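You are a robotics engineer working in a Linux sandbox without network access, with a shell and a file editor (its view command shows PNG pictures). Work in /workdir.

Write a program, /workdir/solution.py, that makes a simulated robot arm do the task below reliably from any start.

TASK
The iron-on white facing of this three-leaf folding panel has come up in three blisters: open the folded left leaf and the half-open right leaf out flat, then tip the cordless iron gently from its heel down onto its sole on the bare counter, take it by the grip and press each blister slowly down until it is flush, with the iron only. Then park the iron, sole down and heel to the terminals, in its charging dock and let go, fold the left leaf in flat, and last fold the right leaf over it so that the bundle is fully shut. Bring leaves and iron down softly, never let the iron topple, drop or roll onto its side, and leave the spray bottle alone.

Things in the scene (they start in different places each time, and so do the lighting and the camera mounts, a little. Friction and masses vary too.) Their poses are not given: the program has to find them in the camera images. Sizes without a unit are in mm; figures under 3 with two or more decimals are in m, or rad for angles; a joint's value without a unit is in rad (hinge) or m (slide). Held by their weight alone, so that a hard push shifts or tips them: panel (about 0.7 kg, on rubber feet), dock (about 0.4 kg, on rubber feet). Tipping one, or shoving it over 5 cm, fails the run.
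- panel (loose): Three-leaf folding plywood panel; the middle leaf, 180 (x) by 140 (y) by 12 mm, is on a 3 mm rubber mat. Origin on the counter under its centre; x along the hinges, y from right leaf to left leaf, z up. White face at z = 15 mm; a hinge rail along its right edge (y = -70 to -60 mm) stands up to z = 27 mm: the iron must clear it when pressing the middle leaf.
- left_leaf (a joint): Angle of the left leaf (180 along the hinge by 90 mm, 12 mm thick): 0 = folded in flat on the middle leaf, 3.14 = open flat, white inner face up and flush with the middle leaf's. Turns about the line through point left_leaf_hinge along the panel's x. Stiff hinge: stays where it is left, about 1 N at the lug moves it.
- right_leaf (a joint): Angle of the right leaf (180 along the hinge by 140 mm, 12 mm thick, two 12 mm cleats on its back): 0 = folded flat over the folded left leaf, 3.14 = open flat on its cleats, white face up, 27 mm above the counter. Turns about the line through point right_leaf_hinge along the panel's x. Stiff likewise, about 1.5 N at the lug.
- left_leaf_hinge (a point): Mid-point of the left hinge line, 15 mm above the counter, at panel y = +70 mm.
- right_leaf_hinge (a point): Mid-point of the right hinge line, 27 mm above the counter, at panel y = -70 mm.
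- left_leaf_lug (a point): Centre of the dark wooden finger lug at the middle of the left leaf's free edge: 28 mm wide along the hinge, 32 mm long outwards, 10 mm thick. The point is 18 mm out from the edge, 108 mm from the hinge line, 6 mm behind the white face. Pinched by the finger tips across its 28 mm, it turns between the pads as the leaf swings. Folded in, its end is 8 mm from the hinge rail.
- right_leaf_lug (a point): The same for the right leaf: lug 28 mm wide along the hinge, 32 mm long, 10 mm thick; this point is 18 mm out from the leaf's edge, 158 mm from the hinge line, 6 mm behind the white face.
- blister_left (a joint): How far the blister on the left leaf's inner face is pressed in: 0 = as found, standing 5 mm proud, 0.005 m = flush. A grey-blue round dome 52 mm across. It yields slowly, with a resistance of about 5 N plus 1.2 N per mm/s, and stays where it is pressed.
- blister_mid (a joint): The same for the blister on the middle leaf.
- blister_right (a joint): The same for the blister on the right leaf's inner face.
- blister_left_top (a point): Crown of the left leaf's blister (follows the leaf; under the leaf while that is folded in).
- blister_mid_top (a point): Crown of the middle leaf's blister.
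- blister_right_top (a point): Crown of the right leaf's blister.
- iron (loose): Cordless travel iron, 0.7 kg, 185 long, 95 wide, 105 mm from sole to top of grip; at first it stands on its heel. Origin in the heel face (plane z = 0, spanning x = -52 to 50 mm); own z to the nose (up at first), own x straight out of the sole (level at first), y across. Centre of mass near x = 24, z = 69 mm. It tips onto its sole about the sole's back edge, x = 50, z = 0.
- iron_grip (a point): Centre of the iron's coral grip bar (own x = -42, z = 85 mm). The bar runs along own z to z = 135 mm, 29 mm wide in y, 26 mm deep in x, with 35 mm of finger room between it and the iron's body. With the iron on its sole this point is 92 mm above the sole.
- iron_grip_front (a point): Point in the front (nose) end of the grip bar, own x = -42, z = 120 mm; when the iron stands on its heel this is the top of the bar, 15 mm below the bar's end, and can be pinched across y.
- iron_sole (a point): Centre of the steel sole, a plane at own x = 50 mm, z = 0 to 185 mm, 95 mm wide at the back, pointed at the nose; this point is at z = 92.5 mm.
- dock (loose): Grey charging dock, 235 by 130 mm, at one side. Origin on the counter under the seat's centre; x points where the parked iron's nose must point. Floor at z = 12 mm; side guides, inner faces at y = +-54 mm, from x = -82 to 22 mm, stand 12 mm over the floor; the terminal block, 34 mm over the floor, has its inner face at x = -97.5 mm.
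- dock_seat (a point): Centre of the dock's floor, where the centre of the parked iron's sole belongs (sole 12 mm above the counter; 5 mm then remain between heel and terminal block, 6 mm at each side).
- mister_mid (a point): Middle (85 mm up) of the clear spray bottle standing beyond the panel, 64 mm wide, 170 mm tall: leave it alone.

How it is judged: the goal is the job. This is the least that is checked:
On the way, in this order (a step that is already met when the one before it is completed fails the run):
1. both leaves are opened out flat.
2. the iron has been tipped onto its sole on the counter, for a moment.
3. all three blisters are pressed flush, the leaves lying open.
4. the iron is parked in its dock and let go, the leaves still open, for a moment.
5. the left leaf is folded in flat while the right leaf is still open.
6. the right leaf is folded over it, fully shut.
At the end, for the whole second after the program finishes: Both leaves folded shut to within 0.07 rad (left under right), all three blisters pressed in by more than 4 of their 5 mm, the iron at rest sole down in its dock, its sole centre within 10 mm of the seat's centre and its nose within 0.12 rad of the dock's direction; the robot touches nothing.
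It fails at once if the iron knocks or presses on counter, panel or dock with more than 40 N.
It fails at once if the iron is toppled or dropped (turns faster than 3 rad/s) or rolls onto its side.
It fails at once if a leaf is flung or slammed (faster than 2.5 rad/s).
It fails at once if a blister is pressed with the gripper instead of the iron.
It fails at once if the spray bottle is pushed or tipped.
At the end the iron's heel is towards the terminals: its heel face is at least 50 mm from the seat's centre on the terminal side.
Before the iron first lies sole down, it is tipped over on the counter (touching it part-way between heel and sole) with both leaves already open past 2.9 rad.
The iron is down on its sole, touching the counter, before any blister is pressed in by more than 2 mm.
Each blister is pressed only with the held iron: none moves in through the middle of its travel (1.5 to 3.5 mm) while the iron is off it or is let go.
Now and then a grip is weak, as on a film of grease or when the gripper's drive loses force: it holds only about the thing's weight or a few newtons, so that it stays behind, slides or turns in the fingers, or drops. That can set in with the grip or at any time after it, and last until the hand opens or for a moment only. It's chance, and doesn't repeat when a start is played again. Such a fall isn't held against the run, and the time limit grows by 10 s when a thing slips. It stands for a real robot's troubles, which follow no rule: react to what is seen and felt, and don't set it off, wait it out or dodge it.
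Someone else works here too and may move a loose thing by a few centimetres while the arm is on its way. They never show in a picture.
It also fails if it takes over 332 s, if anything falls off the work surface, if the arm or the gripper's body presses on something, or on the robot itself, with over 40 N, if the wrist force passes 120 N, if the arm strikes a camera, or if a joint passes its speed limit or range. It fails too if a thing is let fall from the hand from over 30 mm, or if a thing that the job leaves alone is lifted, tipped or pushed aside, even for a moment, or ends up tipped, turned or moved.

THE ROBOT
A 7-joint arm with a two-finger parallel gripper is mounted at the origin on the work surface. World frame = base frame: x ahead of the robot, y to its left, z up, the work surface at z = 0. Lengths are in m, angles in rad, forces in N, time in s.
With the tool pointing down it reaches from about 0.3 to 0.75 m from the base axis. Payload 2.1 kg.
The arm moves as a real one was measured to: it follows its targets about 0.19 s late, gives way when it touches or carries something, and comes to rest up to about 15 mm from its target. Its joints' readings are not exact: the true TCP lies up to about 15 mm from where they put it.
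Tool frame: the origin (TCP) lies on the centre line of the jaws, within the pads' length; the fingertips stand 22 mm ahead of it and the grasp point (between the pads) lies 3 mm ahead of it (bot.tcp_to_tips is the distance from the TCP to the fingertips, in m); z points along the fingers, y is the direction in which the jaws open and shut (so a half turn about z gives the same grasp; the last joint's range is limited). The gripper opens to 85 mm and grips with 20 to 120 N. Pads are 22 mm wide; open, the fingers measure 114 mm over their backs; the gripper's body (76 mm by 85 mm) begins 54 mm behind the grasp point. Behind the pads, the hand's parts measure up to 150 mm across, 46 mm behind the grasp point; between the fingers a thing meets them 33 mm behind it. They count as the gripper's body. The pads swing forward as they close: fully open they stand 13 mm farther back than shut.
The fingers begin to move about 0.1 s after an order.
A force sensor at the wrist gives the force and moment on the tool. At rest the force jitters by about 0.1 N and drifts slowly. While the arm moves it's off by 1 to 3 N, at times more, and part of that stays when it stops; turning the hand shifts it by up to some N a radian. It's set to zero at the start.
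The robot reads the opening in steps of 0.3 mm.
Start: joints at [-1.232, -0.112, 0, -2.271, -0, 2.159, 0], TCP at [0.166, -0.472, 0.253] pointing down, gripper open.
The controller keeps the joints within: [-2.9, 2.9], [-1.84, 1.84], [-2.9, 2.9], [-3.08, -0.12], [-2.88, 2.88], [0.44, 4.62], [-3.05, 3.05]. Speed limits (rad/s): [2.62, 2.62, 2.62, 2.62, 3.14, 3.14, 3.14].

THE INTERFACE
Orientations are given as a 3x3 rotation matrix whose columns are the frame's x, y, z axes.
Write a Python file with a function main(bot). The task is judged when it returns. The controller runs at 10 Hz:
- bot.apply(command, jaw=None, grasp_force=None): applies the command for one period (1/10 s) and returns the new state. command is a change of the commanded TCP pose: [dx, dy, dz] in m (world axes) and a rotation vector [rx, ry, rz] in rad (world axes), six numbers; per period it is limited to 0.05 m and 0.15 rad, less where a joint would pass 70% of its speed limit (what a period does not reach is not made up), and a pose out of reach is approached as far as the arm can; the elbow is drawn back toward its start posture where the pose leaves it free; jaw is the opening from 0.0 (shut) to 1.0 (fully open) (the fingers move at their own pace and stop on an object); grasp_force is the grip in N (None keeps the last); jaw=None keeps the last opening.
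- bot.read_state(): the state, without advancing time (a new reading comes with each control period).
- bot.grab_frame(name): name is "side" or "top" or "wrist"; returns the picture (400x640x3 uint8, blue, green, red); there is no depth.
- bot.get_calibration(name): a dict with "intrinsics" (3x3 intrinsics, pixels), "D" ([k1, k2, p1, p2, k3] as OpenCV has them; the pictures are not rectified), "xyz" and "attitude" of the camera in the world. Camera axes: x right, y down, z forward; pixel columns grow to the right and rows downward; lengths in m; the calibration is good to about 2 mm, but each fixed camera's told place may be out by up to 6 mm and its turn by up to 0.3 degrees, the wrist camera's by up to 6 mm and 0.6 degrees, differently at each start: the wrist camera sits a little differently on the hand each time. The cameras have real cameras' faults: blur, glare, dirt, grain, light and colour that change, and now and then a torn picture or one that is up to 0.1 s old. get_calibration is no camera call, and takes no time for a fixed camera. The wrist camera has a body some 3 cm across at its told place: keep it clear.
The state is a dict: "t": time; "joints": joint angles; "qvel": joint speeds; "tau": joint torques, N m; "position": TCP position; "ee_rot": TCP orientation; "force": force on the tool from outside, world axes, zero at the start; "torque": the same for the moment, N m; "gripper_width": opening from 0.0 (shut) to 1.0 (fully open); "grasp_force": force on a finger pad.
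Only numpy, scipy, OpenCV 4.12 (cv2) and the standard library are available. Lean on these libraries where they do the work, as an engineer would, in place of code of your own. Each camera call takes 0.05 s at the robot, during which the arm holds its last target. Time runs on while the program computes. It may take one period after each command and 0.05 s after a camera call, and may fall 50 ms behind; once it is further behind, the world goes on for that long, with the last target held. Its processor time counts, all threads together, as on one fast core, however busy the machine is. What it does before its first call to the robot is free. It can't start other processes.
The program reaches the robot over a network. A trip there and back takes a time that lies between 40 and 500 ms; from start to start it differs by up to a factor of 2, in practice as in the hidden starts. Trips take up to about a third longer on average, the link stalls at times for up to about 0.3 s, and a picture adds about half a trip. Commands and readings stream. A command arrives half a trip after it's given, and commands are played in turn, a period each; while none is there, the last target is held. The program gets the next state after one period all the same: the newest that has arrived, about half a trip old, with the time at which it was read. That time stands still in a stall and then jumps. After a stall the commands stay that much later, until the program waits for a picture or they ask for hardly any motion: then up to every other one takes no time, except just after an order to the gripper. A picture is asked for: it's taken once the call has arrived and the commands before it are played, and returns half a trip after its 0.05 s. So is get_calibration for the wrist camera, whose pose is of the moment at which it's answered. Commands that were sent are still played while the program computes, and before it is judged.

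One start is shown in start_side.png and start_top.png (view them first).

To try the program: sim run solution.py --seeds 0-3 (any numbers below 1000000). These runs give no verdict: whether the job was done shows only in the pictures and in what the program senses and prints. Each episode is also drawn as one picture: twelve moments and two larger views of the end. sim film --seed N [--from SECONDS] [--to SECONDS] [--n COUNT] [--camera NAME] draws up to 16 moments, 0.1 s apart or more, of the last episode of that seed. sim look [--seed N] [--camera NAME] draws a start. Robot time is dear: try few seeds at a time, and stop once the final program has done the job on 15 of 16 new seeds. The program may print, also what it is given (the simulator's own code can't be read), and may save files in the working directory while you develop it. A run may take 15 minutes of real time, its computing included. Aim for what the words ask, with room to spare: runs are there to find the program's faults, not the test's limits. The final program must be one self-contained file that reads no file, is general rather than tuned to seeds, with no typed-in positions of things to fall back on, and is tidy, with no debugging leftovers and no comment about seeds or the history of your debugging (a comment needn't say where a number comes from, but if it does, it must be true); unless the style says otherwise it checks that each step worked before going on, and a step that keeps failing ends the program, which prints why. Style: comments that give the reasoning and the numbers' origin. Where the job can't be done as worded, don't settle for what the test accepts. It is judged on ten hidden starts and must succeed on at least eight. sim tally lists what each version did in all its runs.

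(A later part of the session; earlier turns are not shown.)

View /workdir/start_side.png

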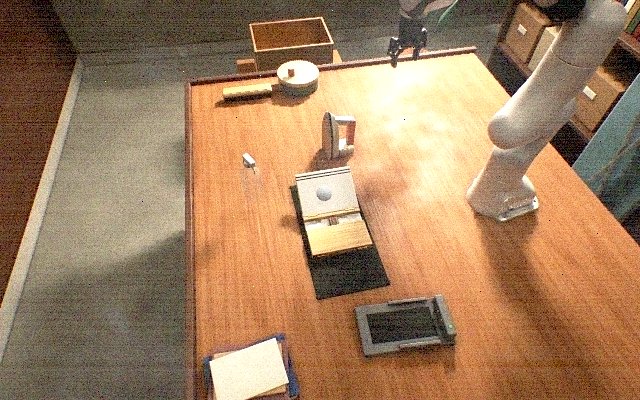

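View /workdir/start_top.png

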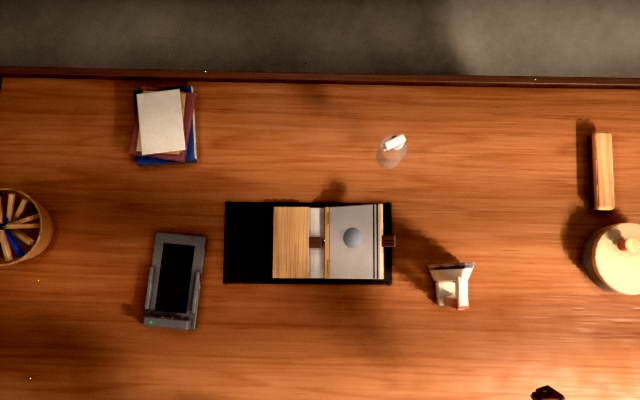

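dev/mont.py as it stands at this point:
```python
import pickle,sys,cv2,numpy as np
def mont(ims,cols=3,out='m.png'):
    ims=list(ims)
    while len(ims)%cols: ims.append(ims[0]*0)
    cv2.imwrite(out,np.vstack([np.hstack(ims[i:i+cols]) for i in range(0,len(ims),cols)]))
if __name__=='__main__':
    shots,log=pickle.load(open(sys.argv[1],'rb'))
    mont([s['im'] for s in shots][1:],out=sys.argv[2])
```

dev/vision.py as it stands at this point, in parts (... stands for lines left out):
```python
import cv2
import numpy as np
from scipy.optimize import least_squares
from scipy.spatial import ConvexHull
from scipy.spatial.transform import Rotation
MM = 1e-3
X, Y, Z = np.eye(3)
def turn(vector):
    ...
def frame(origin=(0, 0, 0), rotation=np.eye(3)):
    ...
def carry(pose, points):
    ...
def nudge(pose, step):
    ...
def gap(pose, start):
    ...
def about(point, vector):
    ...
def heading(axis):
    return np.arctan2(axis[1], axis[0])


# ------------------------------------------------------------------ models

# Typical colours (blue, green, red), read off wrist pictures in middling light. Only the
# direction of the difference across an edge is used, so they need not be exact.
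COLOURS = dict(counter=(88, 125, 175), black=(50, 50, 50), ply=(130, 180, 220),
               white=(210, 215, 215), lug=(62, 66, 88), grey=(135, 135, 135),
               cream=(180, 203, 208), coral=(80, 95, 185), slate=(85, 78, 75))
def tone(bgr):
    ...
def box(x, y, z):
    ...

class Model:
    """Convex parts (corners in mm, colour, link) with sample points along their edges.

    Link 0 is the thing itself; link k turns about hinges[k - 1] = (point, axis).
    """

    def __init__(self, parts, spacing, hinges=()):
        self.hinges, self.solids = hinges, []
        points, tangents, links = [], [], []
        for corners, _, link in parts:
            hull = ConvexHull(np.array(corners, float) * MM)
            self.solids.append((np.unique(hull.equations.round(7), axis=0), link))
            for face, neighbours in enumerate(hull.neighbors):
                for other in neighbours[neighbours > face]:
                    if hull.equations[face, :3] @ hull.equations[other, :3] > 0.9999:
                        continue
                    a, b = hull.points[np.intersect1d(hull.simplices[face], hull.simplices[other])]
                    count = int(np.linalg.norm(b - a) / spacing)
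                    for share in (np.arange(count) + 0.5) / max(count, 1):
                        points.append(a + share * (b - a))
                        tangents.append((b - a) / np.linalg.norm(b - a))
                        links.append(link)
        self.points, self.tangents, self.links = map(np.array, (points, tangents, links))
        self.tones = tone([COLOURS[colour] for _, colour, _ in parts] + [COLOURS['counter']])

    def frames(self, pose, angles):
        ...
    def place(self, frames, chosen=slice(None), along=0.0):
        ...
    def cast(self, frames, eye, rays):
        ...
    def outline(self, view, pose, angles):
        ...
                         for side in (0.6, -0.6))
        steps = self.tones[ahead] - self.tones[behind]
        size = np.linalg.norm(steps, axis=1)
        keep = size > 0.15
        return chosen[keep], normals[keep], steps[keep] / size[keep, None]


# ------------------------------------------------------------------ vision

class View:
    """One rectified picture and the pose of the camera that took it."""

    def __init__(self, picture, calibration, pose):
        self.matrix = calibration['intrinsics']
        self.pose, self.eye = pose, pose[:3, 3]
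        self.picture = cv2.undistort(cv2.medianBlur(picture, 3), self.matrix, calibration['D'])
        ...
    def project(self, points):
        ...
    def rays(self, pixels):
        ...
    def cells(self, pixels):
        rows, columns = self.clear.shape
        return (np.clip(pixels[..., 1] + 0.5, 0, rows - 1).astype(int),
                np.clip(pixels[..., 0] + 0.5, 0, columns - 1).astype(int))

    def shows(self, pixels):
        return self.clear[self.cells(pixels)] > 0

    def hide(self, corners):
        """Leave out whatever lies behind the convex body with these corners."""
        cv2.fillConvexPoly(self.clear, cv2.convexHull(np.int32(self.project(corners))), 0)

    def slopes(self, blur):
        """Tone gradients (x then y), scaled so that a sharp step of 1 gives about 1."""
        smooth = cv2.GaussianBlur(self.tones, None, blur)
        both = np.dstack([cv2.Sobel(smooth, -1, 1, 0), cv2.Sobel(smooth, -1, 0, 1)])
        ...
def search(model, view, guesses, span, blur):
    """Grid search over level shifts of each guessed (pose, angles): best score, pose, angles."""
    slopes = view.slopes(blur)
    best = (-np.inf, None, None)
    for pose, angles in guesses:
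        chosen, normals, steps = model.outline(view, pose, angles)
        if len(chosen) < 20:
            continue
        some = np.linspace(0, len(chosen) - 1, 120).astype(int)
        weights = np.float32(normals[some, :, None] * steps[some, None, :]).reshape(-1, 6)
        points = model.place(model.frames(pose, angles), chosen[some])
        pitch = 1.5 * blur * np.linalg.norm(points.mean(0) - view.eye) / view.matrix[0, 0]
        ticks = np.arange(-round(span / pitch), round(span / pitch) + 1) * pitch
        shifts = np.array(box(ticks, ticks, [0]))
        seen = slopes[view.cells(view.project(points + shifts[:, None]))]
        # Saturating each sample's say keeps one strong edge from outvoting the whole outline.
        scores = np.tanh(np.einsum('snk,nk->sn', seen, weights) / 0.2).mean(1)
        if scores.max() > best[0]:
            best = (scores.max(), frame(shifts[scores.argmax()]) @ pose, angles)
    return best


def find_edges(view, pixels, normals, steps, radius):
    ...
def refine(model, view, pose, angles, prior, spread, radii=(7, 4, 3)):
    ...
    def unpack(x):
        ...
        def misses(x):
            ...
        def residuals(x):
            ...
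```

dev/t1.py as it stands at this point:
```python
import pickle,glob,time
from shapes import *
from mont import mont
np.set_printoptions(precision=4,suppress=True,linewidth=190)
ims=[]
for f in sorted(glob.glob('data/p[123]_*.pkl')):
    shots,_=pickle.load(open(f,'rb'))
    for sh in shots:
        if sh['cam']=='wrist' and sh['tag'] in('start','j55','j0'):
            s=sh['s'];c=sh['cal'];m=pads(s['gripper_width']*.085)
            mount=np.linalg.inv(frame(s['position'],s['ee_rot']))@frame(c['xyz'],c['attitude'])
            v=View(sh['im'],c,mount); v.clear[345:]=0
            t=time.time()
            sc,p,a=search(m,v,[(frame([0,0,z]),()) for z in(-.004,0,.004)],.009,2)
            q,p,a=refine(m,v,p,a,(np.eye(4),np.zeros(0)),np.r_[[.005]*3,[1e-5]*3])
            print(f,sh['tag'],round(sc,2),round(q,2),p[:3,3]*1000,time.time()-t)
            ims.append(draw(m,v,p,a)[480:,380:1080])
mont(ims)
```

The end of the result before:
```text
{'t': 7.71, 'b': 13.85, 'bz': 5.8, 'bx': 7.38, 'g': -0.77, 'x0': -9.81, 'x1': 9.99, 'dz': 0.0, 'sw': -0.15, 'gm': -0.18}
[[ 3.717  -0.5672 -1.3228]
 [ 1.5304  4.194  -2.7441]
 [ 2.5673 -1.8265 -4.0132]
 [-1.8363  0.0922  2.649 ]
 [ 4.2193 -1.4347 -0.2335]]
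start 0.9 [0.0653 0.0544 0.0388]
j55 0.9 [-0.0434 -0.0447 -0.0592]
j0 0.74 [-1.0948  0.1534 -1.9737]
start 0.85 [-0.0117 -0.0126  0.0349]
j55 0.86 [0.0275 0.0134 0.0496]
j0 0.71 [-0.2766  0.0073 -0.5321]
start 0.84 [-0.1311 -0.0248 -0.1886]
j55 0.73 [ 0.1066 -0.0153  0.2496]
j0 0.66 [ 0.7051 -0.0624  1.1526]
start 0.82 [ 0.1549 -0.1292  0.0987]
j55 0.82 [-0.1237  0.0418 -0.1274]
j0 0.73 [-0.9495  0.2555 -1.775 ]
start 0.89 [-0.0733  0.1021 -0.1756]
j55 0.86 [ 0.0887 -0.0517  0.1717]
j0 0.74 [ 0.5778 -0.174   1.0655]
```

```bash
cd /workdir; cat > dev/head.py <<'E'
"""Open the folding panel, iron its three blisters flush, park the iron and fold the panel shut.

Seeing: each thing is a few convex parts, whose edges are fitted to a picture. The top camera
finds the things; the wrist camera measures them again just before each touch. Measuring from
the hand cancels the error of the joint readings and catches things that have been moved.

Moving: the arm is soft and its joints stick, so every command leads its goal by the deflection
that friction and load will take. Every move watches the wrist force.

Sizes come from the task's description unless a comment says that they were measured.
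Models are written in mm; everything else is in m, rad, N and s.
"""
from collections import deque, namedtuple
from itertools import chain, repeat

import cv2
import numpy as np
from scipy.ndimage import uniform_filter1d
from scipy.optimize import least_squares
from scipy.spatial import ConvexHull
from scipy.spatial.transform import Rotation

MM = 1e-3
X, Y, Z = np.eye(3)
PERIOD = 0.1


class Trouble(Exception):
    """A step did not work; it may be tried again."""


class Slip(Trouble):
    """The held thing has moved in the fingers or left them."""


class GiveUp(Exception):
    """A step keeps failing."""
E
cat > dev/things.py <<'E'


# The panel with both leaves shut. The mat's outline and the two stripes on the right leaf were
# measured in wrist pictures.
Leaf = namedtuple('Leaf', 'name index hinge axis lug middle facing')
# `lug` is where the lug is pinched: 20 mm out, which leaves the 22 mm pads 9 mm on either side
# between the folded left leaf and the rail. `facing` is the hand's turn that keeps the wrist
# camera over the panel, away from the iron or dock beside the leaf.
LEFT = Leaf('left', 0, np.array([0, 70, 15]) * MM, -X, np.array([0, -40, 21]) * MM,
            np.array([0, 115, 15]) * MM, np.pi / 2)
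RIGHT = Leaf('right', 1, np.array([0, -70, 27]) * MM, X, np.array([0, 90, 33]) * MM,
             np.array([0, -135, 27]) * MM, -np.pi / 2)
SHUT, OPEN = 0.0, np.pi
PANEL = Model([
    (box((-105, 105), (-231, 198), (0, 3)), 'black', 0),
    (box((-90, 90), (-70, 70), (3, 14.7)), 'ply', 0),
    (box((-89, 89), (-60, 70), (14.7, 15)), 'white', 0),
    (box((-90, 90), (-70, -60), (15, 27)), 'ply', 0),
    (box((-90, 90), (-20, 70), (15.3, 27)), 'ply', 1),
    (box((-89, 89), (-19, 70), (15, 15.3)), 'white', 1),
    (box((-14, 14), (-52, -20), (16, 26)), 'lug', 1),
    (box((-90, 90), (-70, 70), (27.3, 39)), 'ply', 2),
    (box((-89, 89), (-70, 69), (27, 27.3)), 'white', 2),
    (box((-89, 89), (48.7, 52.2), (26.9, 27)), 'black', 2),
    (box((-89, 89), (57.7, 61.3), (26.9, 27)), 'black', 2),
    (box((-14, 14), (70, 102), (28, 38)), 'lug', 2),
], 5 * MM, [(leaf.hinge, leaf.axis) for leaf in (LEFT, RIGHT)])

BLISTER = Model([([(26 * np.cos(a), 26 * np.sin(a), z) for a in np.arange(24) * np.pi / 12
                   for z in (0, 0.1)], 'blister', 0)], 3 * MM, ground='white')

# The ends of the dock's base, its black floor pad and the outer faces of its walls were measured.
DOCK = Model([
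    (box((-122, 114), (-65, 65), (2, 12)), 'grey', 0),
    (box((-83, 89), (-40, 40), (12, 12.2)), 'black', 0),
    (box((-82, 22), (54, 63), (12, 24)), 'grey', 0),
    (box((-82, 22), (-63, -54), (12, 24)), 'grey', 0),
    (box((-119, -97.5), (-54, 54), (12, 46)), 'grey', 0),
], 5 * MM)
SEAT = np.array([0, 0, 12]) * MM


def mirrored(x, outline):
    return [(x, side * half_width, z) for half_width, z in outline for side in (-1, 1)]


# The iron: sole with skirt, body, heel block, grip bar, front post. What the description does
# not give was measured by fitting the model to wrist pictures from four sides.
SOLE_OUTLINE = [(43.6, 0), (46.5, 54), (44.4, 100), (31, 135.5), (1, 185)]
IRON_PARTS = [
    (mirrored(50, SOLE_OUTLINE) + mirrored(36.4, SOLE_OUTLINE), 'slate', 0),
    (mirrored(36.4, [(w, z * 0.96) for w, z in SOLE_OUTLINE])
     + mirrored(6, [(30, 0), (25.6, 88), (1, 150)]), 'cream', 0),
    (box((-52, 6), (-29, 29), (0, 23)), 'cream', 0),
    (box((-55, -29), (-13.5, 13.5), (0, 135)), 'coral', 0),
    (mirrored(-49, [(11, 111), (11, 135.5)]) + mirrored(12, [(11, 127), (11, 151.5)]), 'cream', 0),
]
IRON = Model(IRON_PARTS, 4 * MM)
SOLE = np.array([50, 0, 92.5]) * MM
SOLE_EDGE = np.array([50, 0, 0]) * MM
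GRIP = np.array([-42, 0, 72]) * MM       # over the centre of mass, so that the iron hangs level
GRIP_FRONT = np.array([-42, 0, 115]) * MM
IRON_WEIGHT = 0.7 * 9.81
ON_SOLE = turn(Y * np.pi / 2)            # from standing on the heel to lying on the sole


def tip_reach(opening):
    """How far the fingertips stand ahead of the TCP: 22 mm shut, 13 mm less fully open.

    The pads swing on a link; these figures for it match the pads' places in wrist pictures.
    """
    return np.sqrt((57.5 * MM) ** 2 - (opening / 2 - 5.5 * MM) ** 2) - 35.2 * MM


def finger_model(opening):
    """Both pads and their backs in the tool frame, as measured in wrist pictures."""
    half, tip = opening / 2 / MM - 0.4, tip_reach(opening) / MM
    parts = []
    for side in (-1, 1):
        inner, middle, outer = side * (half + np.array([0, 7.7, 13.9]))
        parts += [(box((-10, 10), (inner, middle), (tip - 37, tip)), 'black', 0),
                  (box((-7.4, 7.4), (middle, outer), (tip - 37, tip - 5.8)), 'black', 0)]
    return Model(parts, 1 * MM)
E
cat > dev/arm.py <<'E'


# --------------------------------------------------------------------- arm

STROKE = 85 * MM
FLIP = np.diag([1.0, -1, -1])
# Modified Denavit-Hartenberg table (a, d, alpha) of a Franka arm. With the TCP 258.4 mm beyond
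# the last joint's frame it reproduces the reported poses.
LINKS = [(0, 0.333, 0), (0, 0, -np.pi / 2), (0, 0.316, np.pi / 2), (0.0825, 0, np.pi / 2),
         (-0.0825, 0.384, -np.pi / 2), (0, 0, np.pi / 2), (0.088, 0, np.pi / 2)]
FLANGE, TCP = 0.107, 0.2584
# Usual impedance gains of such an arm. Under them the joint frictions (N m) were fitted to a slow
# sweep, whose tracking error of 3 to 6 mm they explain to 1.5 mm.
JOINT_STIFFNESS = np.diag([40.0, 30, 50, 25, 35, 25, 10])
FLANGE_STIFFNESS = np.diag([400.0, 400, 400, 15, 15, 15])
FRICTION = np.array([0.73, 0.98, 0.59, 1.03, 0.85, 0.56, 0.43])
# An order shows in the readings up to 0.7 s later: the arm's 0.19 s and a trip of up to 0.5 s.
LAG = 7


def upright(position, yaw, pitch=0.0):
    """A hand pose pointing down, with x at the heading `yaw`; negative pitch points it forward."""
    return frame(position, turn(Z * yaw) @ turn(Y * pitch) @ FLIP)


def raised(pose, height):
    return frame(Z * height) @ pose


def jacobians(joints):
    """The Jacobians of the TCP and of the flange."""
    pose, axes, origins = np.eye(4), [], []
    for (a, d, alpha), angle in zip(LINKS, joints):
        pose = pose @ frame(X * a, turn(X * alpha)) @ frame(Z * d, turn(Z * angle))
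        axes.append(pose[:3, 2])
        origins.append(pose[:3, 3])
    return [np.c_[np.cross(axes, carry(pose, Z * length) - origins), axes].T
            for length in (TCP, FLANGE)]


def eased(duration):
    """Shares from 0 to 1, one per period, that start and end slowly."""
    count = max(int(np.ceil(duration / PERIOD)), 1)
    return (1 - np.cos(np.pi * np.arange(1, count + 1) / count)) / 2


class Arm:
    """Follows goal poses closely in spite of the arm's softness, friction and lag."""

    def __init__(self, bot):
        self.bot = bot
        self.state = bot.read_state()
        self.tilt = np.zeros(3)      # true less reported turn of the hand: radial, sideways, up
        self.goal = self.aim = self.sent = self.pose
        self.trim = np.zeros(6)      # learnt remainder of the tracking error
        self.drag = np.zeros(7)      # -1 to 1: which way each joint's friction is loaded
        self.effort = np.zeros(6)    # force and moment that the TCP is to exert
        self.history = deque([(self.goal, self.trim)] * (LAG + 1), LAG + 1)
        self.jaw, self.squeeze = 1.0, 20.0
        self.watch = None            # called every period; raises when a held thing is lost

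    def lean(self, position):
        return np.r_[0, 0, 0, turn(Z * heading(position)) @ self.tilt]

    @property
    def pose(self):
        position = self.state['position']
        return nudge(frame(position, self.state['ee_rot']), self.lean(position))

    @property
    def force(self):
        return self.state['force']

    @property
    def opening(self):
        return self.state['gripper_width'] * STROKE

    def straighten(self, vector):
        """Take in that the hand is really turned by this rotation vector from what was thought."""
        self.tilt = self.tilt + turn(-Z * heading(self.state['position'])) @ vector
        self.goal = nudge(self.goal, np.r_[0, 0, 0, vector])
        self.history.extend([(self.goal, self.trim)] * (LAG + 1))

    def learn(self):
        """Move the trim against the distance from the recent path, which lag alone doesn't cause."""
        then, old_trim = self.history[0]
        scale = np.array([1, 1, 1, 0.2, 0.2, 0.2])     # a radian counts as 0.2 m
        travel, behind = gap(then, self.goal), gap(self.pose, self.goal)
        if np.linalg.norm(travel * scale) > 25 * MM:
            return
        share = np.clip((behind * scale) @ (travel * scale) / (np.sum((travel * scale) ** 2) + 1e-9), 0, 1)
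        # Trim that was added within the lag cannot show yet and must not be added twice.
        self.trim = self.trim + 0.3 * (share * travel - behind - 0.8 * (self.trim - old_trim))

    def step(self, goal, free=True):
        """One control period. `free` says that nothing holds the hand off its goal."""
        self.goal = goal
        self.history.append((goal, self.trim))
        if free:
            self.learn()
        aim = nudge(goal, self.trim - self.lean(goal[:3, 3]))
        tcp, flange = jacobians(self.state['joints'])
        # Friction changes sides over 4 mrad of a joint's travel. Only 85 % of it is made up for,
        # since making up for too much would set the arm hunting.
        self.drag = np.clip(self.drag + np.linalg.pinv(tcp) @ gap(aim, self.aim) / 0.002, -1, 1)
        torques = 0.85 * FRICTION * self.drag + tcp.T @ self.effort
        stiffness = JOINT_STIFFNESS + flange.T @ FLANGE_STIFFNESS @ flange
        command = nudge(aim, tcp @ np.linalg.solve(stiffness, torques))
        self.state = self.bot.apply(gap(command, self.sent), jaw=self.jaw, grasp_force=self.squeeze)
        self.aim, self.sent = aim, command
        if self.watch:
            self.watch()

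    def wait(self, duration, free=False):
        for _ in range(round(duration / PERIOD)):
            self.step(self.goal, free)

    def halt(self):
        """Give up the rest of a move and stay where the hand is."""
        self.step(self.pose, free=False)

    def route(self, stops, speed, spin):
        """Poses, one per period, along straight legs with rounded corners, start and end."""
        # Heading, pitch and roll keep a half turn of the hand on the side its last joint allows.
        knots = np.array([np.r_[pose[:3, 3], Rotation.from_matrix(pose[:3, :3] @ FLIP).as_euler('ZYX')]
                          for pose in (self.goal, *stops)])
        legs = np.diff(knots, axis=0)
        times = np.r_[0, np.cumsum(np.maximum(np.linalg.norm(legs[:, :3], axis=1) / speed,
                                              np.linalg.norm(legs[:, 3:], axis=1) / spin))]
        width = 5 if speed > 0.1 else 3
        ticks = np.arange(1 - width // 2, times[-1] / PERIOD + width // 2 + 1) * PERIOD
        rows = np.column_stack([np.interp(ticks, times, column) for column in knots.T])
        return [frame(row[:3], Rotation.from_euler('ZYX', row[3:]).as_matrix() @ FLIP)
                for row in uniform_filter1d(rows, width, axis=0, mode='nearest')]

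    def move(self, *stops, speed=0.25, spin=1.1, limit=12.0, free=True):
        """Go through the stops; a change of force over `limit` means that something is in the way."""
        before = self.force
        for pose in self.route(stops, speed, spin):
            self.step(pose, free)
            if np.linalg.norm(self.force - before) > limit:
                self.halt()
                raise Trouble('the hand met something on its way')

    def settle(self, within=1.0 * MM, patience=2.5):
        """Wait until the hand is still and near its goal, or for `patience` seconds."""
        for _ in range(round(patience / PERIOD)):
            before, time = self.pose, self.state['t']
            self.step(self.goal)
            # The time stamp stands still while the link stalls, and so would the pose.
            if (self.state['t'] > time + PERIOD / 2 and spacing(self.pose, before) < 0.4 * MM
                    and spacing(self.pose, self.goal) < within):
                return

    def touch(self, path, force, before=None):
        """Follow a path until the upward force has grown by `force`. True if it has."""
        before = self.force if before is None else before
        for pose in chain(path, repeat(path[-1], LAG)):
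            self.step(pose, free=False)
            if self.force[2] - before[2] > force:
                return True
        return False

    def set_jaw(self, opening, squeeze=None):
        self.jaw = opening / STROKE
        self.squeeze = squeeze or self.squeeze

    def work_jaw(self, opening, squeeze=None):
        """Order an opening and wait until the fingers have moved and stopped."""
        start = self.opening
        self.set_jaw(opening, squeeze)
        for count in range(20):
            before, time = self.opening, self.state['t']
            self.step(self.goal, free=False)
            stopped = self.state['t'] > time + PERIOD / 2 and abs(self.opening - before) < 0.4 * MM
            if stopped and (abs(self.opening - start) > 2 * MM or count > LAG + 2):
                return


def spacing(pose, other):
    """One distance between two poses, with 10 mrad counted as 1 mm."""
    return np.linalg.norm(gap(pose, other) * [1, 1, 1, 0.1, 0.1, 0.1])
E
cat > dev/job.py <<'E'


# --------------------------------------------------------------------- job

CLEAR = 0.26          # TCP height that keeps the fingers over iron, bottle and an upright leaf
CARRY = 50 * MM       # of the sole over the counter: low, but over panel (32) and dock (46)
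READY = 52 * MM       # jaw opening before a pinch: 12 mm to spare on each side of lug or grip
GOOD_FIT = 0.42       # true fits measured 0.5 and more


class Thing:
    """What is believed about a thing: its pose and hinge angles."""

    def __init__(self, name, model, pose, angles=()):
        self.name, self.model, self.pose, self.angles = name, model, pose, np.array(angles, float)

    def at(self, point):
        return carry(self.pose, point)

    @property
    def yaw(self):
        """Taken from the y axis, which stays level however the iron is tipped."""
        return heading(np.cross(self.pose[:3, 1], Z))

    def slant(self):
        """The rotation vector that would stand the thing level on its lowest face."""
        up = self.pose[:3, 2] if self.pose[2, 2] > 0.7 else -self.pose[:3, 0]
        return np.cross(up, Z)

    def level(self, pivot):
        self.pose = about(pivot, self.slant()) @ self.pose


class Job:
    def __init__(self, bot):
        self.bot, self.arm = bot, Arm(bot)
        self.calibrations = {name: bot.get_calibration(name) for name in ('top', 'wrist')}
        told = self.calibrations['wrist']
        self.mount = np.linalg.inv(self.arm.pose) @ frame(told['xyz'], told['attitude'])
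        self.panel = self.iron = self.dock = None
        self.held = None             # the iron's pose in the hand's frame while it is held
        self.blisters = []           # those still to be pressed: name, foot in the panel's frame

    def say(self, text):
        print(f'{self.arm.state["t"]:5.1f} s  {text}')

    def attempt(self, name, step, *arguments, tries=4):
        for _ in range(tries):
            try:
                step(*arguments)
                return self.say(f'{name}: done')
            except Trouble as trouble:
                self.say(f'{name}: {trouble}')
                last = trouble
                self.recover(trouble)
        raise GiveUp(f'could not {name} in {tries} tries: {last}')

    def recover(self, trouble):
        """Get back to a state from which any step can start."""
        arm = self.arm
        arm.watch = None
        if self.held is not None:
            self.put_down()
        arm.effort = np.zeros(6)
        arm.halt()
        if arm.jaw == 0 and arm.opening > 5 * MM:
            arm.work_jaw(READY)
        arm.move(raised(arm.goal, 40 * MM), speed=0.08, limit=np.inf, free=False)

    # -- seeing

    def top_view(self):
        told = self.calibrations['top']
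        return View(self.bot.grab_frame('top'), told, frame(told['xyz'], told['attitude']))

    def wrist_view(self):
        """A wrist picture with the fingers and their links left out. The hand must be still."""
        picture = self.bot.grab_frame('wrist')
        self.arm.state = self.bot.read_state()
        hand = self.arm.pose
        view = View(picture, self.calibrations['wrist'], hand @ self.mount)
        half, tip = self.arm.opening / 2 / MM, tip_reach(self.arm.opening) / MM
        for side in (-1, 1):
            for corners in (box((-13, 14), (half - 3, half + 16), (tip + 3, tip - 40)),
                            box((-20, 20), (half - 10, half + 38), (tip - 40, tip - 55))):
                view.hide(carry(hand, np.array(corners) * [1, side, 1] * MM))
        view.clear[378:] = 0         # the palm can show in the last rows
        return view

    def calibrate_wrist(self):
        """Correct the wrist camera's told place by where it sees the open fingers."""
        view = View(self.bot.grab_frame('wrist'), self.calibrations['wrist'], self.mount)
        view.clear[345:] = 0         # below this row the pads end and the links begin
        fingers = finger_model(self.arm.opening)
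        depths = [(frame(Z * depth * MM), ()) for depth in (-6, -3, 0, 3, 6)]
        _, pose, _ = search(fingers, view, depths, 9 * MM, 2)
        quality, pose, _ = refine(fingers, view, pose, (), (np.eye(4), np.zeros(0)),
                                  np.r_[[5 * MM] * 3, [1e-5] * 3])
        if quality < GOOD_FIT:
            raise Trouble(f'the fingers are not clear in the picture (fit {quality:.2f})')
        self.mount = frame(-pose[:3, 3]) @ self.mount

    def find_things(self):
        """Search the arm's reach, tile by tile, for things that face roughly away from it."""
        view = self.top_view()
        found = []
        for name, model, angles in (('panel', PANEL, (SHUT, 2.6)), ('iron', IRON, ()), ('dock', DOCK, ())):
            guesses = [(frame(tile, turn(Z * yaw)), angles) for yaw in np.arange(-0.4, 0.41, 0.1)
                       for tile in box((0.4, 0.6), np.arange(-0.4, 0.41, 0.2), [0])]
            _, pose, angles = search(model, view, guesses, 0.11, 2)
            spread = np.r_[0.02, 0.02, 1e-4, 1e-4, 1e-4, 0.1, [0.01, 0.3][:len(angles)]]
            quality, pose, angles = refine(model, view, pose, angles, (pose, np.array(angles)), spread, (4, 3, 2))
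            if quality < 0.3:
                raise Trouble(f'the {name} is not to be seen (fit {quality:.2f})')
            found.append(Thing(name, model, pose, angles))
        self.panel, self.iron, self.dock = found

    def locate(self, thing, view=None, others=(), tilt=0.006):
        """Measure a thing from the wrist, near where it was or at the `others` (pose, angles).

        The search is wide enough to follow a thing that someone has moved meanwhile.
        """
        for turns, span in (((0,), 0.05), (np.arange(-0.3, 0.31, 0.06), 0.08), (np.arange(-0.6, 0.61, 0.1), 0.1)):
            view = view or self.wrist_view()
            if self.held is not None and thing is not self.iron:
                for corners, _, _ in IRON_PARTS:
                    view.hide(carry(self.arm.pose @ self.held, np.array(corners) * MM), margin=6)
            guesses = [(nudge(thing.pose, np.r_[0, 0, 0, 0, 0, yaw]), thing.angles) for yaw in turns]
            _, pose, angles = search(thing.model, view, guesses + list(others), span, 3)
            spread = np.r_[0.02, 0.02, 0.008, tilt, tilt, 0.1, [0.03] * len(angles)]
            quality, pose, angles = refine(thing.model, view, pose, angles, (pose, angles), spread)
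            if quality > GOOD_FIT:
                thing.pose, thing.angles = pose, angles
                return view
            view = None
        raise Trouble(f'the {thing.name} is not clear in the picture (fit {quality:.2f})')

    def travel(self, pose):
        """Go to a pose by way of the clear height."""
        here = self.arm.goal
        self.arm.move(raised(here, max(CLEAR - here[2, 3], 0)), raised(pose, max(CLEAR - pose[2, 3], 0)), pose)

    def home_in(self, thing, hover, pivot, **options):
        """Hover and look until a look confirms the one before it, so that nothing has moved."""
        for _ in range(4):
            expected = hover()
            self.arm.move(expected, speed=0.15)
            self.arm.settle(4 * MM)
            self.locate(thing, **options)
            thing.level(pivot())
            if spacing(hover(), expected) < 10 * MM:
                return
        raise Trouble(f'the {thing.name} is somewhere else in every picture')

    def survey_panel(self, lost=None):
        """Look at the whole panel. As it lies level, its seeming slant is the hand's true tilt."""
        panel, arm = self.panel, self.arm
        arm.set_jaw(STROKE)
        self.travel(upright(panel.at([-0.01, -0.015, 0.29]), panel.yaw))
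        arm.settle(8 * MM)
        sweep = [np.where(np.arange(2) == lost.index, angle, panel.angles)
                 for angle in np.linspace(SHUT, OPEN, 32)] if lost else []
        view = self.locate(panel, others=[(panel.pose, angles) for angles in sweep], tilt=0.02)
        correction = about(arm.pose[:3, 3], panel.slant())
        arm.straighten(panel.slant())
        panel.pose = correction @ panel.pose
        view.pose = correction @ view.pose
        view.eye = view.pose[:3, 3]
        return view

    # -- the leaves

    def lug(self, leaf, angle=None):
        angle = self.panel.angles[leaf.index] if angle is None else angle
        return self.panel.at(carry(about(leaf.hinge, leaf.axis * angle), leaf.lug))

    def over_lug(self, leaf, height, angle=None):
        """The hand's pose with its shut fingertips `height` above the lug's centre."""
        return upright(self.lug(leaf, angle) + Z * (height + tip_reach(0)), self.panel.yaw + leaf.facing)

    def turn_leaf(self, leaf, target):
        """Swing a leaf most of the way by its lug, then pat it down onto its stop."""
        arm, panel = self.arm, self.panel
        if self.unsure:
            self.survey_panel(self.unsure)
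        self.unsure = leaf
        arm.set_jaw(READY)
        self.travel(self.over_lug(leaf, 0.10))
        self.home_in(panel, lambda: self.over_lug(leaf, 45 * MM), lambda: self.lug(leaf))
        # Within 0.6 rad of flat a push from above turns the leaf without the fingers skidding off.
        if abs(target - panel.angles[leaf.index]) > 0.6:
            self.swing(leaf, target + 0.12 * np.sign(panel.angles[leaf.index] - target))
        self.pat(leaf, target)
        self.unsure = None

    def swing(self, leaf, end):
        arm, panel = self.arm, self.panel
        start = panel.angles[leaf.index]
        # The left lug's centre lies only 6 mm over the middle leaf or the mat.
        depth = 4.5 * MM if leaf is LEFT else 6 * MM
        arm.move(self.over_lug(leaf, 20 * MM), speed=0.06, limit=6)
        arm.settle(1.5 * MM)
        arm.move(self.over_lug(leaf, -depth), speed=0.025, limit=6)
        arm.settle()
        arm.work_jaw(0, 20)          # the lightest grip lets the lug turn between the pads
        if abs(arm.opening - 28 * MM) > 3 * MM:
            raise Trouble(f'the fingers closed to {arm.opening / MM:.0f} mm, not on the lug')
        before, give = arm.force, np.zeros(3)
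        for share in chain(eased(1 + abs(end - start) / 0.55), repeat(1, 4)):
            angle = start + share * (end - start)
            # The lug creeps between the pads as it turns. Giving way to any force across the arc
            # keeps that from dragging the panel; 1.5 N of it may be the sensor's own error.
            along = np.cross(panel.pose[:3, 0], self.lug(leaf, angle) - panel.at(leaf.hinge))
            force = arm.force - before
            across = force - along * (along @ force) / (along @ along)
            give += 0.15 * MM * (across - np.clip(across, -1.5, 1.5))
            arm.step(frame(give) @ self.over_lug(leaf, -depth, angle), free=False)
            panel.angles[leaf.index] = angle
            if arm.opening < 22 * MM:
                raise Slip('the lug slipped out of the fingers')
            if np.linalg.norm(force) > 15 or np.linalg.norm(give) > 25 * MM:
                raise Trouble('the leaf does not follow')
        arm.work_jaw(READY)
        arm.move(self.over_lug(leaf, 25 * MM), speed=0.08, free=False)

    def pat(self, leaf, target):
        arm, panel = self.arm, self.panel
        start = panel.angles[leaf.index]
        arm.work_jaw(0, 20)

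        def on_lug(angle, height=0.0):
            # The lug's face is 5 mm above its centre; when it slopes, it meets the edge of the
            # fingertips, which is 11 mm off their centre.
            slope = abs(angle - target)
            return self.over_lug(leaf, 5 * MM / np.cos(slope) + 11 * MM * np.tan(slope) + height, angle)

        arm.move(on_lug(start, 6 * MM), speed=0.06, limit=6)
        arm.settle(2 * MM, 1.5)
        before = arm.force
        arc = [on_lug(angle, 4 * MM) for angle in np.linspace(start, target, 6)]
        path = arm.route(arc, 0.03, 1)
        stopped = arm.touch(path, 6, before) or arm.touch(arm.route([on_lug(target, -12 * MM)], 0.01, 1), 5, before)
        arm.wait(0.2)
        high = arm.pose[2, 3] - on_lug(target)[2, 3]
        arm.halt()
        if not stopped or abs(high) > 4.5 * MM:
            raise Trouble(f'the leaf ended {high / MM:.0f} mm from flat')
        panel.angles[leaf.index] = target
        self.say(f'{leaf.name} lug on its stop, {high / MM:+.1f} mm from where expected')
        arm.move(raised(arm.goal, 30 * MM), speed=0.1, limit=np.inf, free=False)

    def check_leaves(self, target):
        view = self.survey_panel()
        for leaf in (LEFT, RIGHT):
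            if abs(self.panel.angles[leaf.index] - target) > 0.1:
                self.unsure = leaf
                self.turn_leaf(leaf, target)
                raise Trouble(f'the {leaf.name} leaf was not flat')
        return view

    def find_blisters(self):
        view = self.check_leaves(OPEN)
        self.blisters = []
        for name, middle in (('right', RIGHT.middle), ('middle', np.array([0, 5, 15]) * MM), ('left', LEFT.middle)):
            score, pose, _ = search(BLISTER, view, [(self.panel.pose @ frame(middle), ())], 35 * MM, 1.5)
            foot = carry(np.linalg.inv(self.panel.pose), pose[:3, 3])
            self.say(f'{name} blister at {np.round(foot[:2] / MM)} mm (contrast {score:.2f})')
            self.blisters.append((name, foot))

    # -- the iron

    def at_grip(self, point, back=0.0, pitch=0.0):
        """The hand's pose with its pads on a point of the grip bar, drawn back along the fingers."""
        pose = upright(self.iron.at(point), self.iron.yaw, pitch)
        # Tips 14 mm past the bar's centre cover its whole depth and keep the palm 25 mm off it.
        return pose @ frame(Z * (14 * MM - tip_reach(29 * MM) - back))

    def pinch_grip(self, pose, squeeze):
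        arm = self.arm
        arm.move(pose @ frame(-Z * 32 * MM), speed=0.06, limit=6)
        arm.settle(2 * MM)
        arm.move(pose, speed=0.035, limit=5)
        arm.settle()
        free_force = arm.force
        arm.work_jaw(0, squeeze)
        if abs(arm.opening - 29 * MM) > 4 * MM:
            raise Trouble(f'the fingers closed to {arm.opening / MM:.0f} mm, not on the grip')
        return free_force

    def tipped(self, angle):
        """The iron's pose when tipped by an angle about its sole's back edge."""
        return self.iron.pose @ about(SOLE_EDGE, Y * angle)

    def tip_iron(self):
        """Pinch the top of the grip and lead it along its arc about the sole's back edge.

        The hand starts leaning and turns with the iron until it points down, which is all that
        the arm's reach allows. By then the edge is behind the pinch, so that lowering the hand
        turns the iron on between the lightly closed pads.
        """
        arm, iron = self.arm, self.iron
        lean = -0.75
        arm.set_jaw(STROKE)
        self.travel(upright(iron.at(GRIP_FRONT) * [1, 1, 0] + Z * 0.28, iron.yaw))
        arm.settle(8 * MM)
        if iron.pose[2, 2] > 0.7:
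            self.locate(iron, others=[(self.tipped(np.pi / 2), ())])
        if iron.pose[2, 2] < 0.7:
            return
        arm.set_jaw(60 * MM)
        self.home_in(iron, lambda: self.at_grip(GRIP_FRONT, 0.085, lean), lambda: iron.at(GRIP_FRONT))
        free_force = self.pinch_grip(self.at_grip(GRIP_FRONT, 0, lean), 20)
        standing = iron.pose

        def hand(angle):
            iron.pose = standing @ about(SOLE_EDGE, Y * angle)
            pose = self.at_grip(GRIP_FRONT, 0, min(lean + angle, 0))
            iron.pose = standing
            return pose

        # Slow to the end: the sole must land long before the hand could let go of it.
        for angle in eased(7) * (np.pi / 2 - 0.05):
            arm.step(hand(angle), free=False)
            if arm.opening < 22 * MM:
                raise Slip('the iron slipped out of the fingers')
            if np.linalg.norm(arm.force - free_force) > 20:
                raise Trouble('the iron does not follow')
        flat = hand(np.pi / 2)
        landed = arm.touch(arm.route([raised(flat, -18 * MM)], 0.008, 1), 8, free_force)
        arm.wait(0.3)
        self.say(f'sole down, {(arm.pose[2, 3] - flat[2, 3]) / MM:+.1f} mm from where expected')
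        if not landed:
            raise Slip('the sole was not felt to land')
        iron.pose = self.tipped(np.pi / 2)
        self.let_go()

    def let_go(self):
        arm = self.arm
        arm.watch, arm.effort = None, np.zeros(6)
        arm.halt()
        arm.wait(0.3)
        arm.work_jaw(60 * MM)
        self.held = None
        arm.move(arm.goal @ frame(-Z * 45 * MM), speed=0.1, limit=np.inf, free=False)

    def take_iron(self):
        arm, iron = self.arm, self.iron
        arm.set_jaw(60 * MM)
        self.home_in(iron, lambda: self.at_grip(GRIP, 0.085), lambda: iron.at(GRIP))
        self.empty = self.pinch_grip(self.at_grip(GRIP), 110)
        self.held = np.linalg.inv(arm.pose) @ iron.pose
        arm.effort = np.r_[Z * IRON_WEIGHT, 0, 0, 0]
        sole = iron.at(SOLE)
        arm.move(self.holding(sole * [1, 1, 0] + Z * (self.panel.pose[2, 3] + CARRY), iron.yaw), speed=0.06, limit=20)
        arm.settle(4 * MM)
        self.say(f'iron weighs {self.empty[2] - arm.force[2]:.1f} N')
        self.check_hold()

    def holding(self, sole, yaw):
        """The hand's pose that holds the iron level with its sole's centre at a point."""
        return frame(sole, turn(Z * yaw) @ ON_SOLE) @ frame(-SOLE) @ np.linalg.inv(self.held)

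    def check_hold(self):
        """Look at the iron in the hand. Returns the picture, for other use."""
        view = self.wrist_view()
        expected = self.arm.pose @ self.held
        quality, pose, _ = refine(IRON, view, expected, (), (expected, np.zeros(0)),
                                  np.r_[[5 * MM] * 3, [0.03] * 3], (14, 8, 4, 3))
        self.say(f'in hand {quality:.2f} {np.round((carry(pose, SOLE) - carry(expected, SOLE)) / MM, 1)} {np.round(gap(pose, expected)[3:], 3)}')
        return view

    def put_down(self):
        arm = self.arm
        arm.halt()
        arm.touch(arm.route([raised(arm.goal, -70 * MM)], 0.015, 1), 1, self.empty)
        self.iron.pose = arm.pose @ self.held
        self.let_go()

    def press(self, name, foot):
        arm, panel = self.arm, self.panel
        if self.held is None:
            self.take_iron()
        # The nose stays over the mat, away from the bottle, and the side 12 mm off the rail.
        spot = np.array([min(foot[0], 10 * MM), max(foot[1], 0) if name == 'middle' else foot[1], foot[2]])

        def over(height, sideways=None):
            where = np.array([spot[0], spot[1] if sideways is None else sideways, spot[2] + height])
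            return self.holding(panel.at(where), panel.yaw)

        here = carry(np.linalg.inv(panel.pose) @ arm.goal @ self.held, SOLE)
        arm.move(over(CARRY - spot[2], here[1]), over(CARRY - spot[2]), speed=0.13)
        for _ in range(4):
            expected = over(CARRY - spot[2])
            arm.settle(4 * MM)
            self.locate(panel, self.check_hold())
            panel.level(panel.at(foot))
            if spacing(over(CARRY - spot[2]), expected) < 12 * MM:
                break
            arm.move(over(CARRY - spot[2]), speed=0.13)
        arm.move(over(10 * MM), speed=0.035, limit=6)
        arm.settle(1.5 * MM, 1.5)
        hanging, twist = arm.force, arm.state['torque']
        if not arm.touch(arm.route([over(-6 * MM)], 0.006, 1), 2.5):
            raise Trouble('the sole met nothing')
        crown = arm.pose
        push = 0.0
        for _ in range(45):
            force = arm.force - hanging
            lever = panel.at(foot) - carry(arm.pose, -Z * TCP)
            moment = arm.state['torque'] - twist - np.cross(lever, force)
            push = np.clip(push + np.clip(0.12 * (18 - force[2]), -0.7, 0.7), 0, 30)
            arm.effort = np.r_[Z * (IRON_WEIGHT - push), np.cross(panel.at(foot) - arm.pose[:3, 3], -Z * push)]
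            arm.step(arm.goal, free=False)
        sunk = crown[2, 3] - arm.pose[2, 3]
        self.say(f'{name} sunk {sunk / MM:.1f}, end {(arm.pose[2, 3] - over(0)[2, 3]) / MM:.1f}, F {force.round(1)} M {moment.round(2)}')
        arm.effort = np.r_[Z * IRON_WEIGHT, 0, 0, 0]
        arm.move(over(CARRY - spot[2]), speed=0.06, limit=np.inf, free=False)

    def park(self):
        arm, dock = self.arm, self.dock
        if self.held is None:
            self.take_iron()

        def over(forward, sideways, height):
            return self.holding(dock.at(SEAT + np.array([forward, sideways, height])), dock.yaw)

        high = CARRY - SEAT[2]
        side = np.sign(carry(np.linalg.inv(dock.pose), arm.goal[:3, 3])[1])
        # The iron hides what is under it, so the dock is measured from beside it first.
        arm.move(over(25 * MM, side * 0.12, high + 10 * MM), speed=0.13)
        arm.settle(4 * MM)
        self.locate(dock, self.check_hold())
        dock.level(dock.at(SEAT))
        self.home_in(dock, lambda: over(15 * MM, 0, high), lambda: dock.at(SEAT))
        arm.move(over(2 * MM, 0, 20 * MM), speed=0.035, limit=6)
        arm.settle()
        hanging = arm.force
        arm.move(over(2 * MM, 0, 5 * MM), speed=0.012, limit=4)
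        arm.touch(arm.route([over(2 * MM, 0, -14 * MM)], 0.008, 1), IRON_WEIGHT + 1, hanging)
        self.say(f'parked {np.round(gap(arm.pose, over(0, 0, 0))[:3] / MM, 1)}')
        self.iron.pose = arm.pose @ self.held
        self.let_go()
        arm.move(self.at_grip(GRIP, 0.14))
        arm.settle(8 * MM)
        view = self.locate(self.iron)
        self.held = np.linalg.inv(arm.pose) @ self.iron.pose
        self.locate(dock, view)
        self.held = None
        self.say(f'iron in dock {np.round(carry(np.linalg.inv(dock.pose), self.iron.at(SOLE)) / MM, 1)} {self.iron.yaw - dock.yaw:.3f}')

    def run(self):
        self.attempt('calibrate the wrist camera', self.calibrate_wrist)
        self.attempt('find the things', self.find_things)
        self.unsure = RIGHT
        self.attempt('open the right leaf', self.turn_leaf, RIGHT, OPEN)
        self.attempt('open the left leaf', self.turn_leaf, LEFT, OPEN)
        self.attempt('find the blisters', self.find_blisters)
        self.attempt('tip the iron', self.tip_iron)
        # Nearest first, so that the iron is never carried over a blister that it could fall on.
        for name, foot in sorted(self.blisters, key=lambda blister: np.linalg.norm(
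                self.panel.at(blister[1]) - self.iron.at(SOLE))):
            self.attempt(f'press the {name} blister', self.press, name, foot)
        self.attempt('park the iron', self.park)
        self.attempt('find the blisters', self.find_blisters)
        self.attempt('fold the left leaf', self.turn_leaf, LEFT, SHUT)
        self.attempt('fold the right leaf', self.turn_leaf, RIGHT, SHUT)
        self.attempt('check the bundle', self.check_leaves, SHUT)


def main(bot):
    job = Job(bot)
    try:
        job.run()
    except GiveUp as reason:
        job.say(f'stopped: {reason}')
E
python3 - <<'E'
v=open('/workdir/dev/vision.py').read()
v=v.replace("def __init__(self, parts, spacing, hinges=()):","def __init__(self, parts, pitch, hinges=(), ground='counter'):").replace("np.linalg.norm(b - a) / spacing","np.linalg.norm(b - a) / pitch").replace("[COLOURS['counter']])","[COLOURS[ground]])")
v=v.replace("slate=(85, 78, 75))","slate=(85, 78, 75),\n               blister=(205, 190, 175))")
v=v.replace('''    def hide(self, corners):
        """Leave out whatever lies behind the convex body with these corners."""
        cv2.fillConvexPoly(self.clear, cv2.convexHull(np.int32(self.project(corners))), 0)''','''    def hide(self, corners, margin=1):
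        """Leave out whatever lies behind the convex body with these corners (margin in px)."""
        hull = cv2.convexHull(np.int32(self.project(corners)))
        cv2.fillConvexPoly(self.clear, hull, 0)
        cv2.polylines(self.clear, [hull], True, 0, 2 * margin)''')
v=v.replace("    best = (-np.inf, None, None)\n","    best = (-np.inf, *guesses[0])\n")
open('/workdir/dev/vision.py','w').write(v)
geo=v[v.index('\n\n# ------'):]
i=geo.index('\n\n# ------------------------------------------------------------------ vision')
R=lambda n:open(f'/workdir/dev/{n}.py').read()
open('/workdir/solution.py','w').write(R('head')+geo[:i]+R('things')+geo[i:]+R('arm')+R('job'))
E
cat > dev/hook.py <<'E'

# ======== dev recording
import pickle as _pk, os as _os, time as _tm, sys as _sys
_L=dict(steps=[],fits=[],views=[],says=[])
_JOB=[None]
_step=Arm.step
def _s(self,goal,free=True):
    try: _step(self,goal,free)
    finally: _L['steps'].append(dict(self.state,goal=goal,pose=self.pose,trim=self.trim.copy(),who=_who()))
def _who():
    f=_sys._getframe(2);n=[]
    while f and len(n)<4: n.append(f.f_code.co_name);f=f.f_back
    return '<'.join(n)
Arm.step=_s
_vi=View.__init__
def _v(self,picture,cal,pose):
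    _vi(self,picture,cal,pose);self.id=len(_L['views']);_L['views'].append((picture,cal,pose))
View.__init__=_v
_ref=refine
def refine(model,view,pose,angles,prior,spread,*a):
    r=_ref(model,view,pose,angles,prior,spread,*a)
    name={id(PANEL):'PANEL',id(IRON):'IRON',id(DOCK):'DOCK'}.get(id(model),'other')
    _L['fits'].append(dict(t=_JOB[0].arm.state['t'],model=name,view=view.id,clear=np.packbits(view.clear>0),q=r[0],pose=r[1].copy(),angles=np.array(r[2]),start=(pose,np.array(angles)),spread=spread,who=_who(),hand=_JOB[0].arm.pose))
    return r
_ji=Job.__init__
def _j(self,bot): _JOB[0]=self;_ji(self,bot)
Job.__init__=_j
_main=main
def main(bot):
    try: _main(bot)
    finally:
        n=f"/workdir/data/r_{int(_tm.time())%100000}_{int(_L['views'][0][0].sum())%1000}.pkl"
        _pk.dump(_L,open(n,'wb'));print('log',n)
E
cat > dev/go.sh <<'E'
cd /workdir; cat solution.py dev/hook.py $2 > dev/run.py; sim run dev/run.py --seeds $1
E
cat > dev/show.py <<'E'
import sys,pickle;sys.path.insert(0,'/workdir');sys.path.insert(0,'/workdir/dev')
import solution as S,numpy as np,cv2
from mont import mont
np.set_printoptions(precision=3,suppress=True,linewidth=200)
def view(L,f):
    v=S.View(*L['views'][f['view']]);v.clear=np.unpackbits(f['clear']).reshape(400,640);return v
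def draw(m,v,pose,ang):
    im=v.picture.copy();im[v.clear==0]=im[v.clear==0]//4*3
    ch,n,s=m.outline(v,pose,ang)
    for p in v.project(m.place(m.frames(pose,ang),ch)): im[int(p[1]+.5),int(p[0]+.5)]=(0,255,0)
    return im
if __name__=='__main__':
  L=pickle.load(open(sys.argv[1],'rb'))
  if sys.argv[2]=='fits':
    for i,f in enumerate(L['fits']): print(i,round(f['t'],1),f['model'],round(f['q'],2),(f['pose'][:3,3]*1000).round(1),S.Thing('',None,f['pose']).slant()[:2],round(S.Thing('',None,f['pose']).yaw,3),f['angles'],f['who'][:40])
  if sys.argv[2]=='pic':
    ims=[]
    for i in eval(sys.argv[3]):
        f=L['fits'][i];im=draw(getattr(S,f['model']),view(L,f),f['pose'],f['angles']);cv2.putText(im,f"{i} t{f['t']:.0f} q{f['q']:.2f}",(5,20),0,.6,(255,255,0),2);ims.append(im)
    mont(ims,3,'/workdir/m.png')
  if sys.argv[2]=='steps':
    a,b=map(float,sys.argv[3:5]);k=int(sys.argv[5]) if len(sys.argv)>5 else 2
    for s in [s for s in L['steps'] if a<=s['t']<=b][::k]:
        g=S.gap(s['pose'],s['goal']);print(f"{s['t']:.1f}",(s['pose'][:3,3]*1000).round(1),(g[:3]*1000).round(1),(g[3:]*1000).round(0),s['force'].round(1),s['torque'].round(2),round(s['gripper_width']*85,1),round(s['grasp_force']),s['who'][:22])
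E
cat > dev/t4.py <<'E'
import sys,glob,pickle,time;sys.path.insert(0,'/workdir')
from solution import *
np.set_printoptions(precision=3,suppress=True)
for f in sorted(glob.glob('data/p[123]_*.pkl')):
    sh=[s for s in pickle.load(open(f,'rb'))[0] if s['cam']=='top'][0]
    j=Job.__new__(Job);j.top_view=lambda:View(sh['im'],sh['cal'],frame(sh['cal']['xyz'],sh['cal']['attitude']))
    t=time.process_time();j.find_things();print(time.process_time()-t,[(x.pose[:2,3],round(x.yaw,2),x.angles) for x in(j.panel,j.iron,j.dock)])
E
python3 dev/t4.py
```

```text
1.583878849 [(array([0.536, 0.016]), np.float64(-0.08), array([0.   , 2.822])), (array([ 0.437, -0.329]), np.float64(-0.17), array([], dtype=float64)), (array([0.448, 0.346]), np.float64(-0.1), array([], dtype=float64))]
1.70249366 [(array([0.542, 0.047]), np.float64(0.09), array([0. , 2.7])), (array([ 0.438, -0.344]), np.float64(-0.02), array([], dtype=float64)), (array([0.425, 0.341]), np.float64(0.01), array([], dtype=float64))]
1.7591031489999995 [(array([0.56 , 0.015]), np.float64(-0.1), array([0.   , 2.757])), (array([ 0.446, -0.317]), np.float64(0.1), array([], dtype=float64)), (array([0.456, 0.355]), np.float64(-0.15), array([], dtype=float64))]
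1.58854308 [(array([0.572, 0.022]), np.float64(-0.09), array([-0.   ,  2.703])), (array([ 0.447, -0.335]), np.float64(-0.18), array([], dtype=float64)), (array([0.44, 0.33]), np.float64(-0.01), array([], dtype=float64))]
1.7349836089999995 [(array([0.513, 0.021]), np.float64(-0.09), array([0.   , 2.909])), (array([0.418, 0.352]), np.float64(-0.11), array([], dtype=float64)), (array([ 0.45 , -0.331]), np.float64(0.0), array([], dtype=float64))]
```

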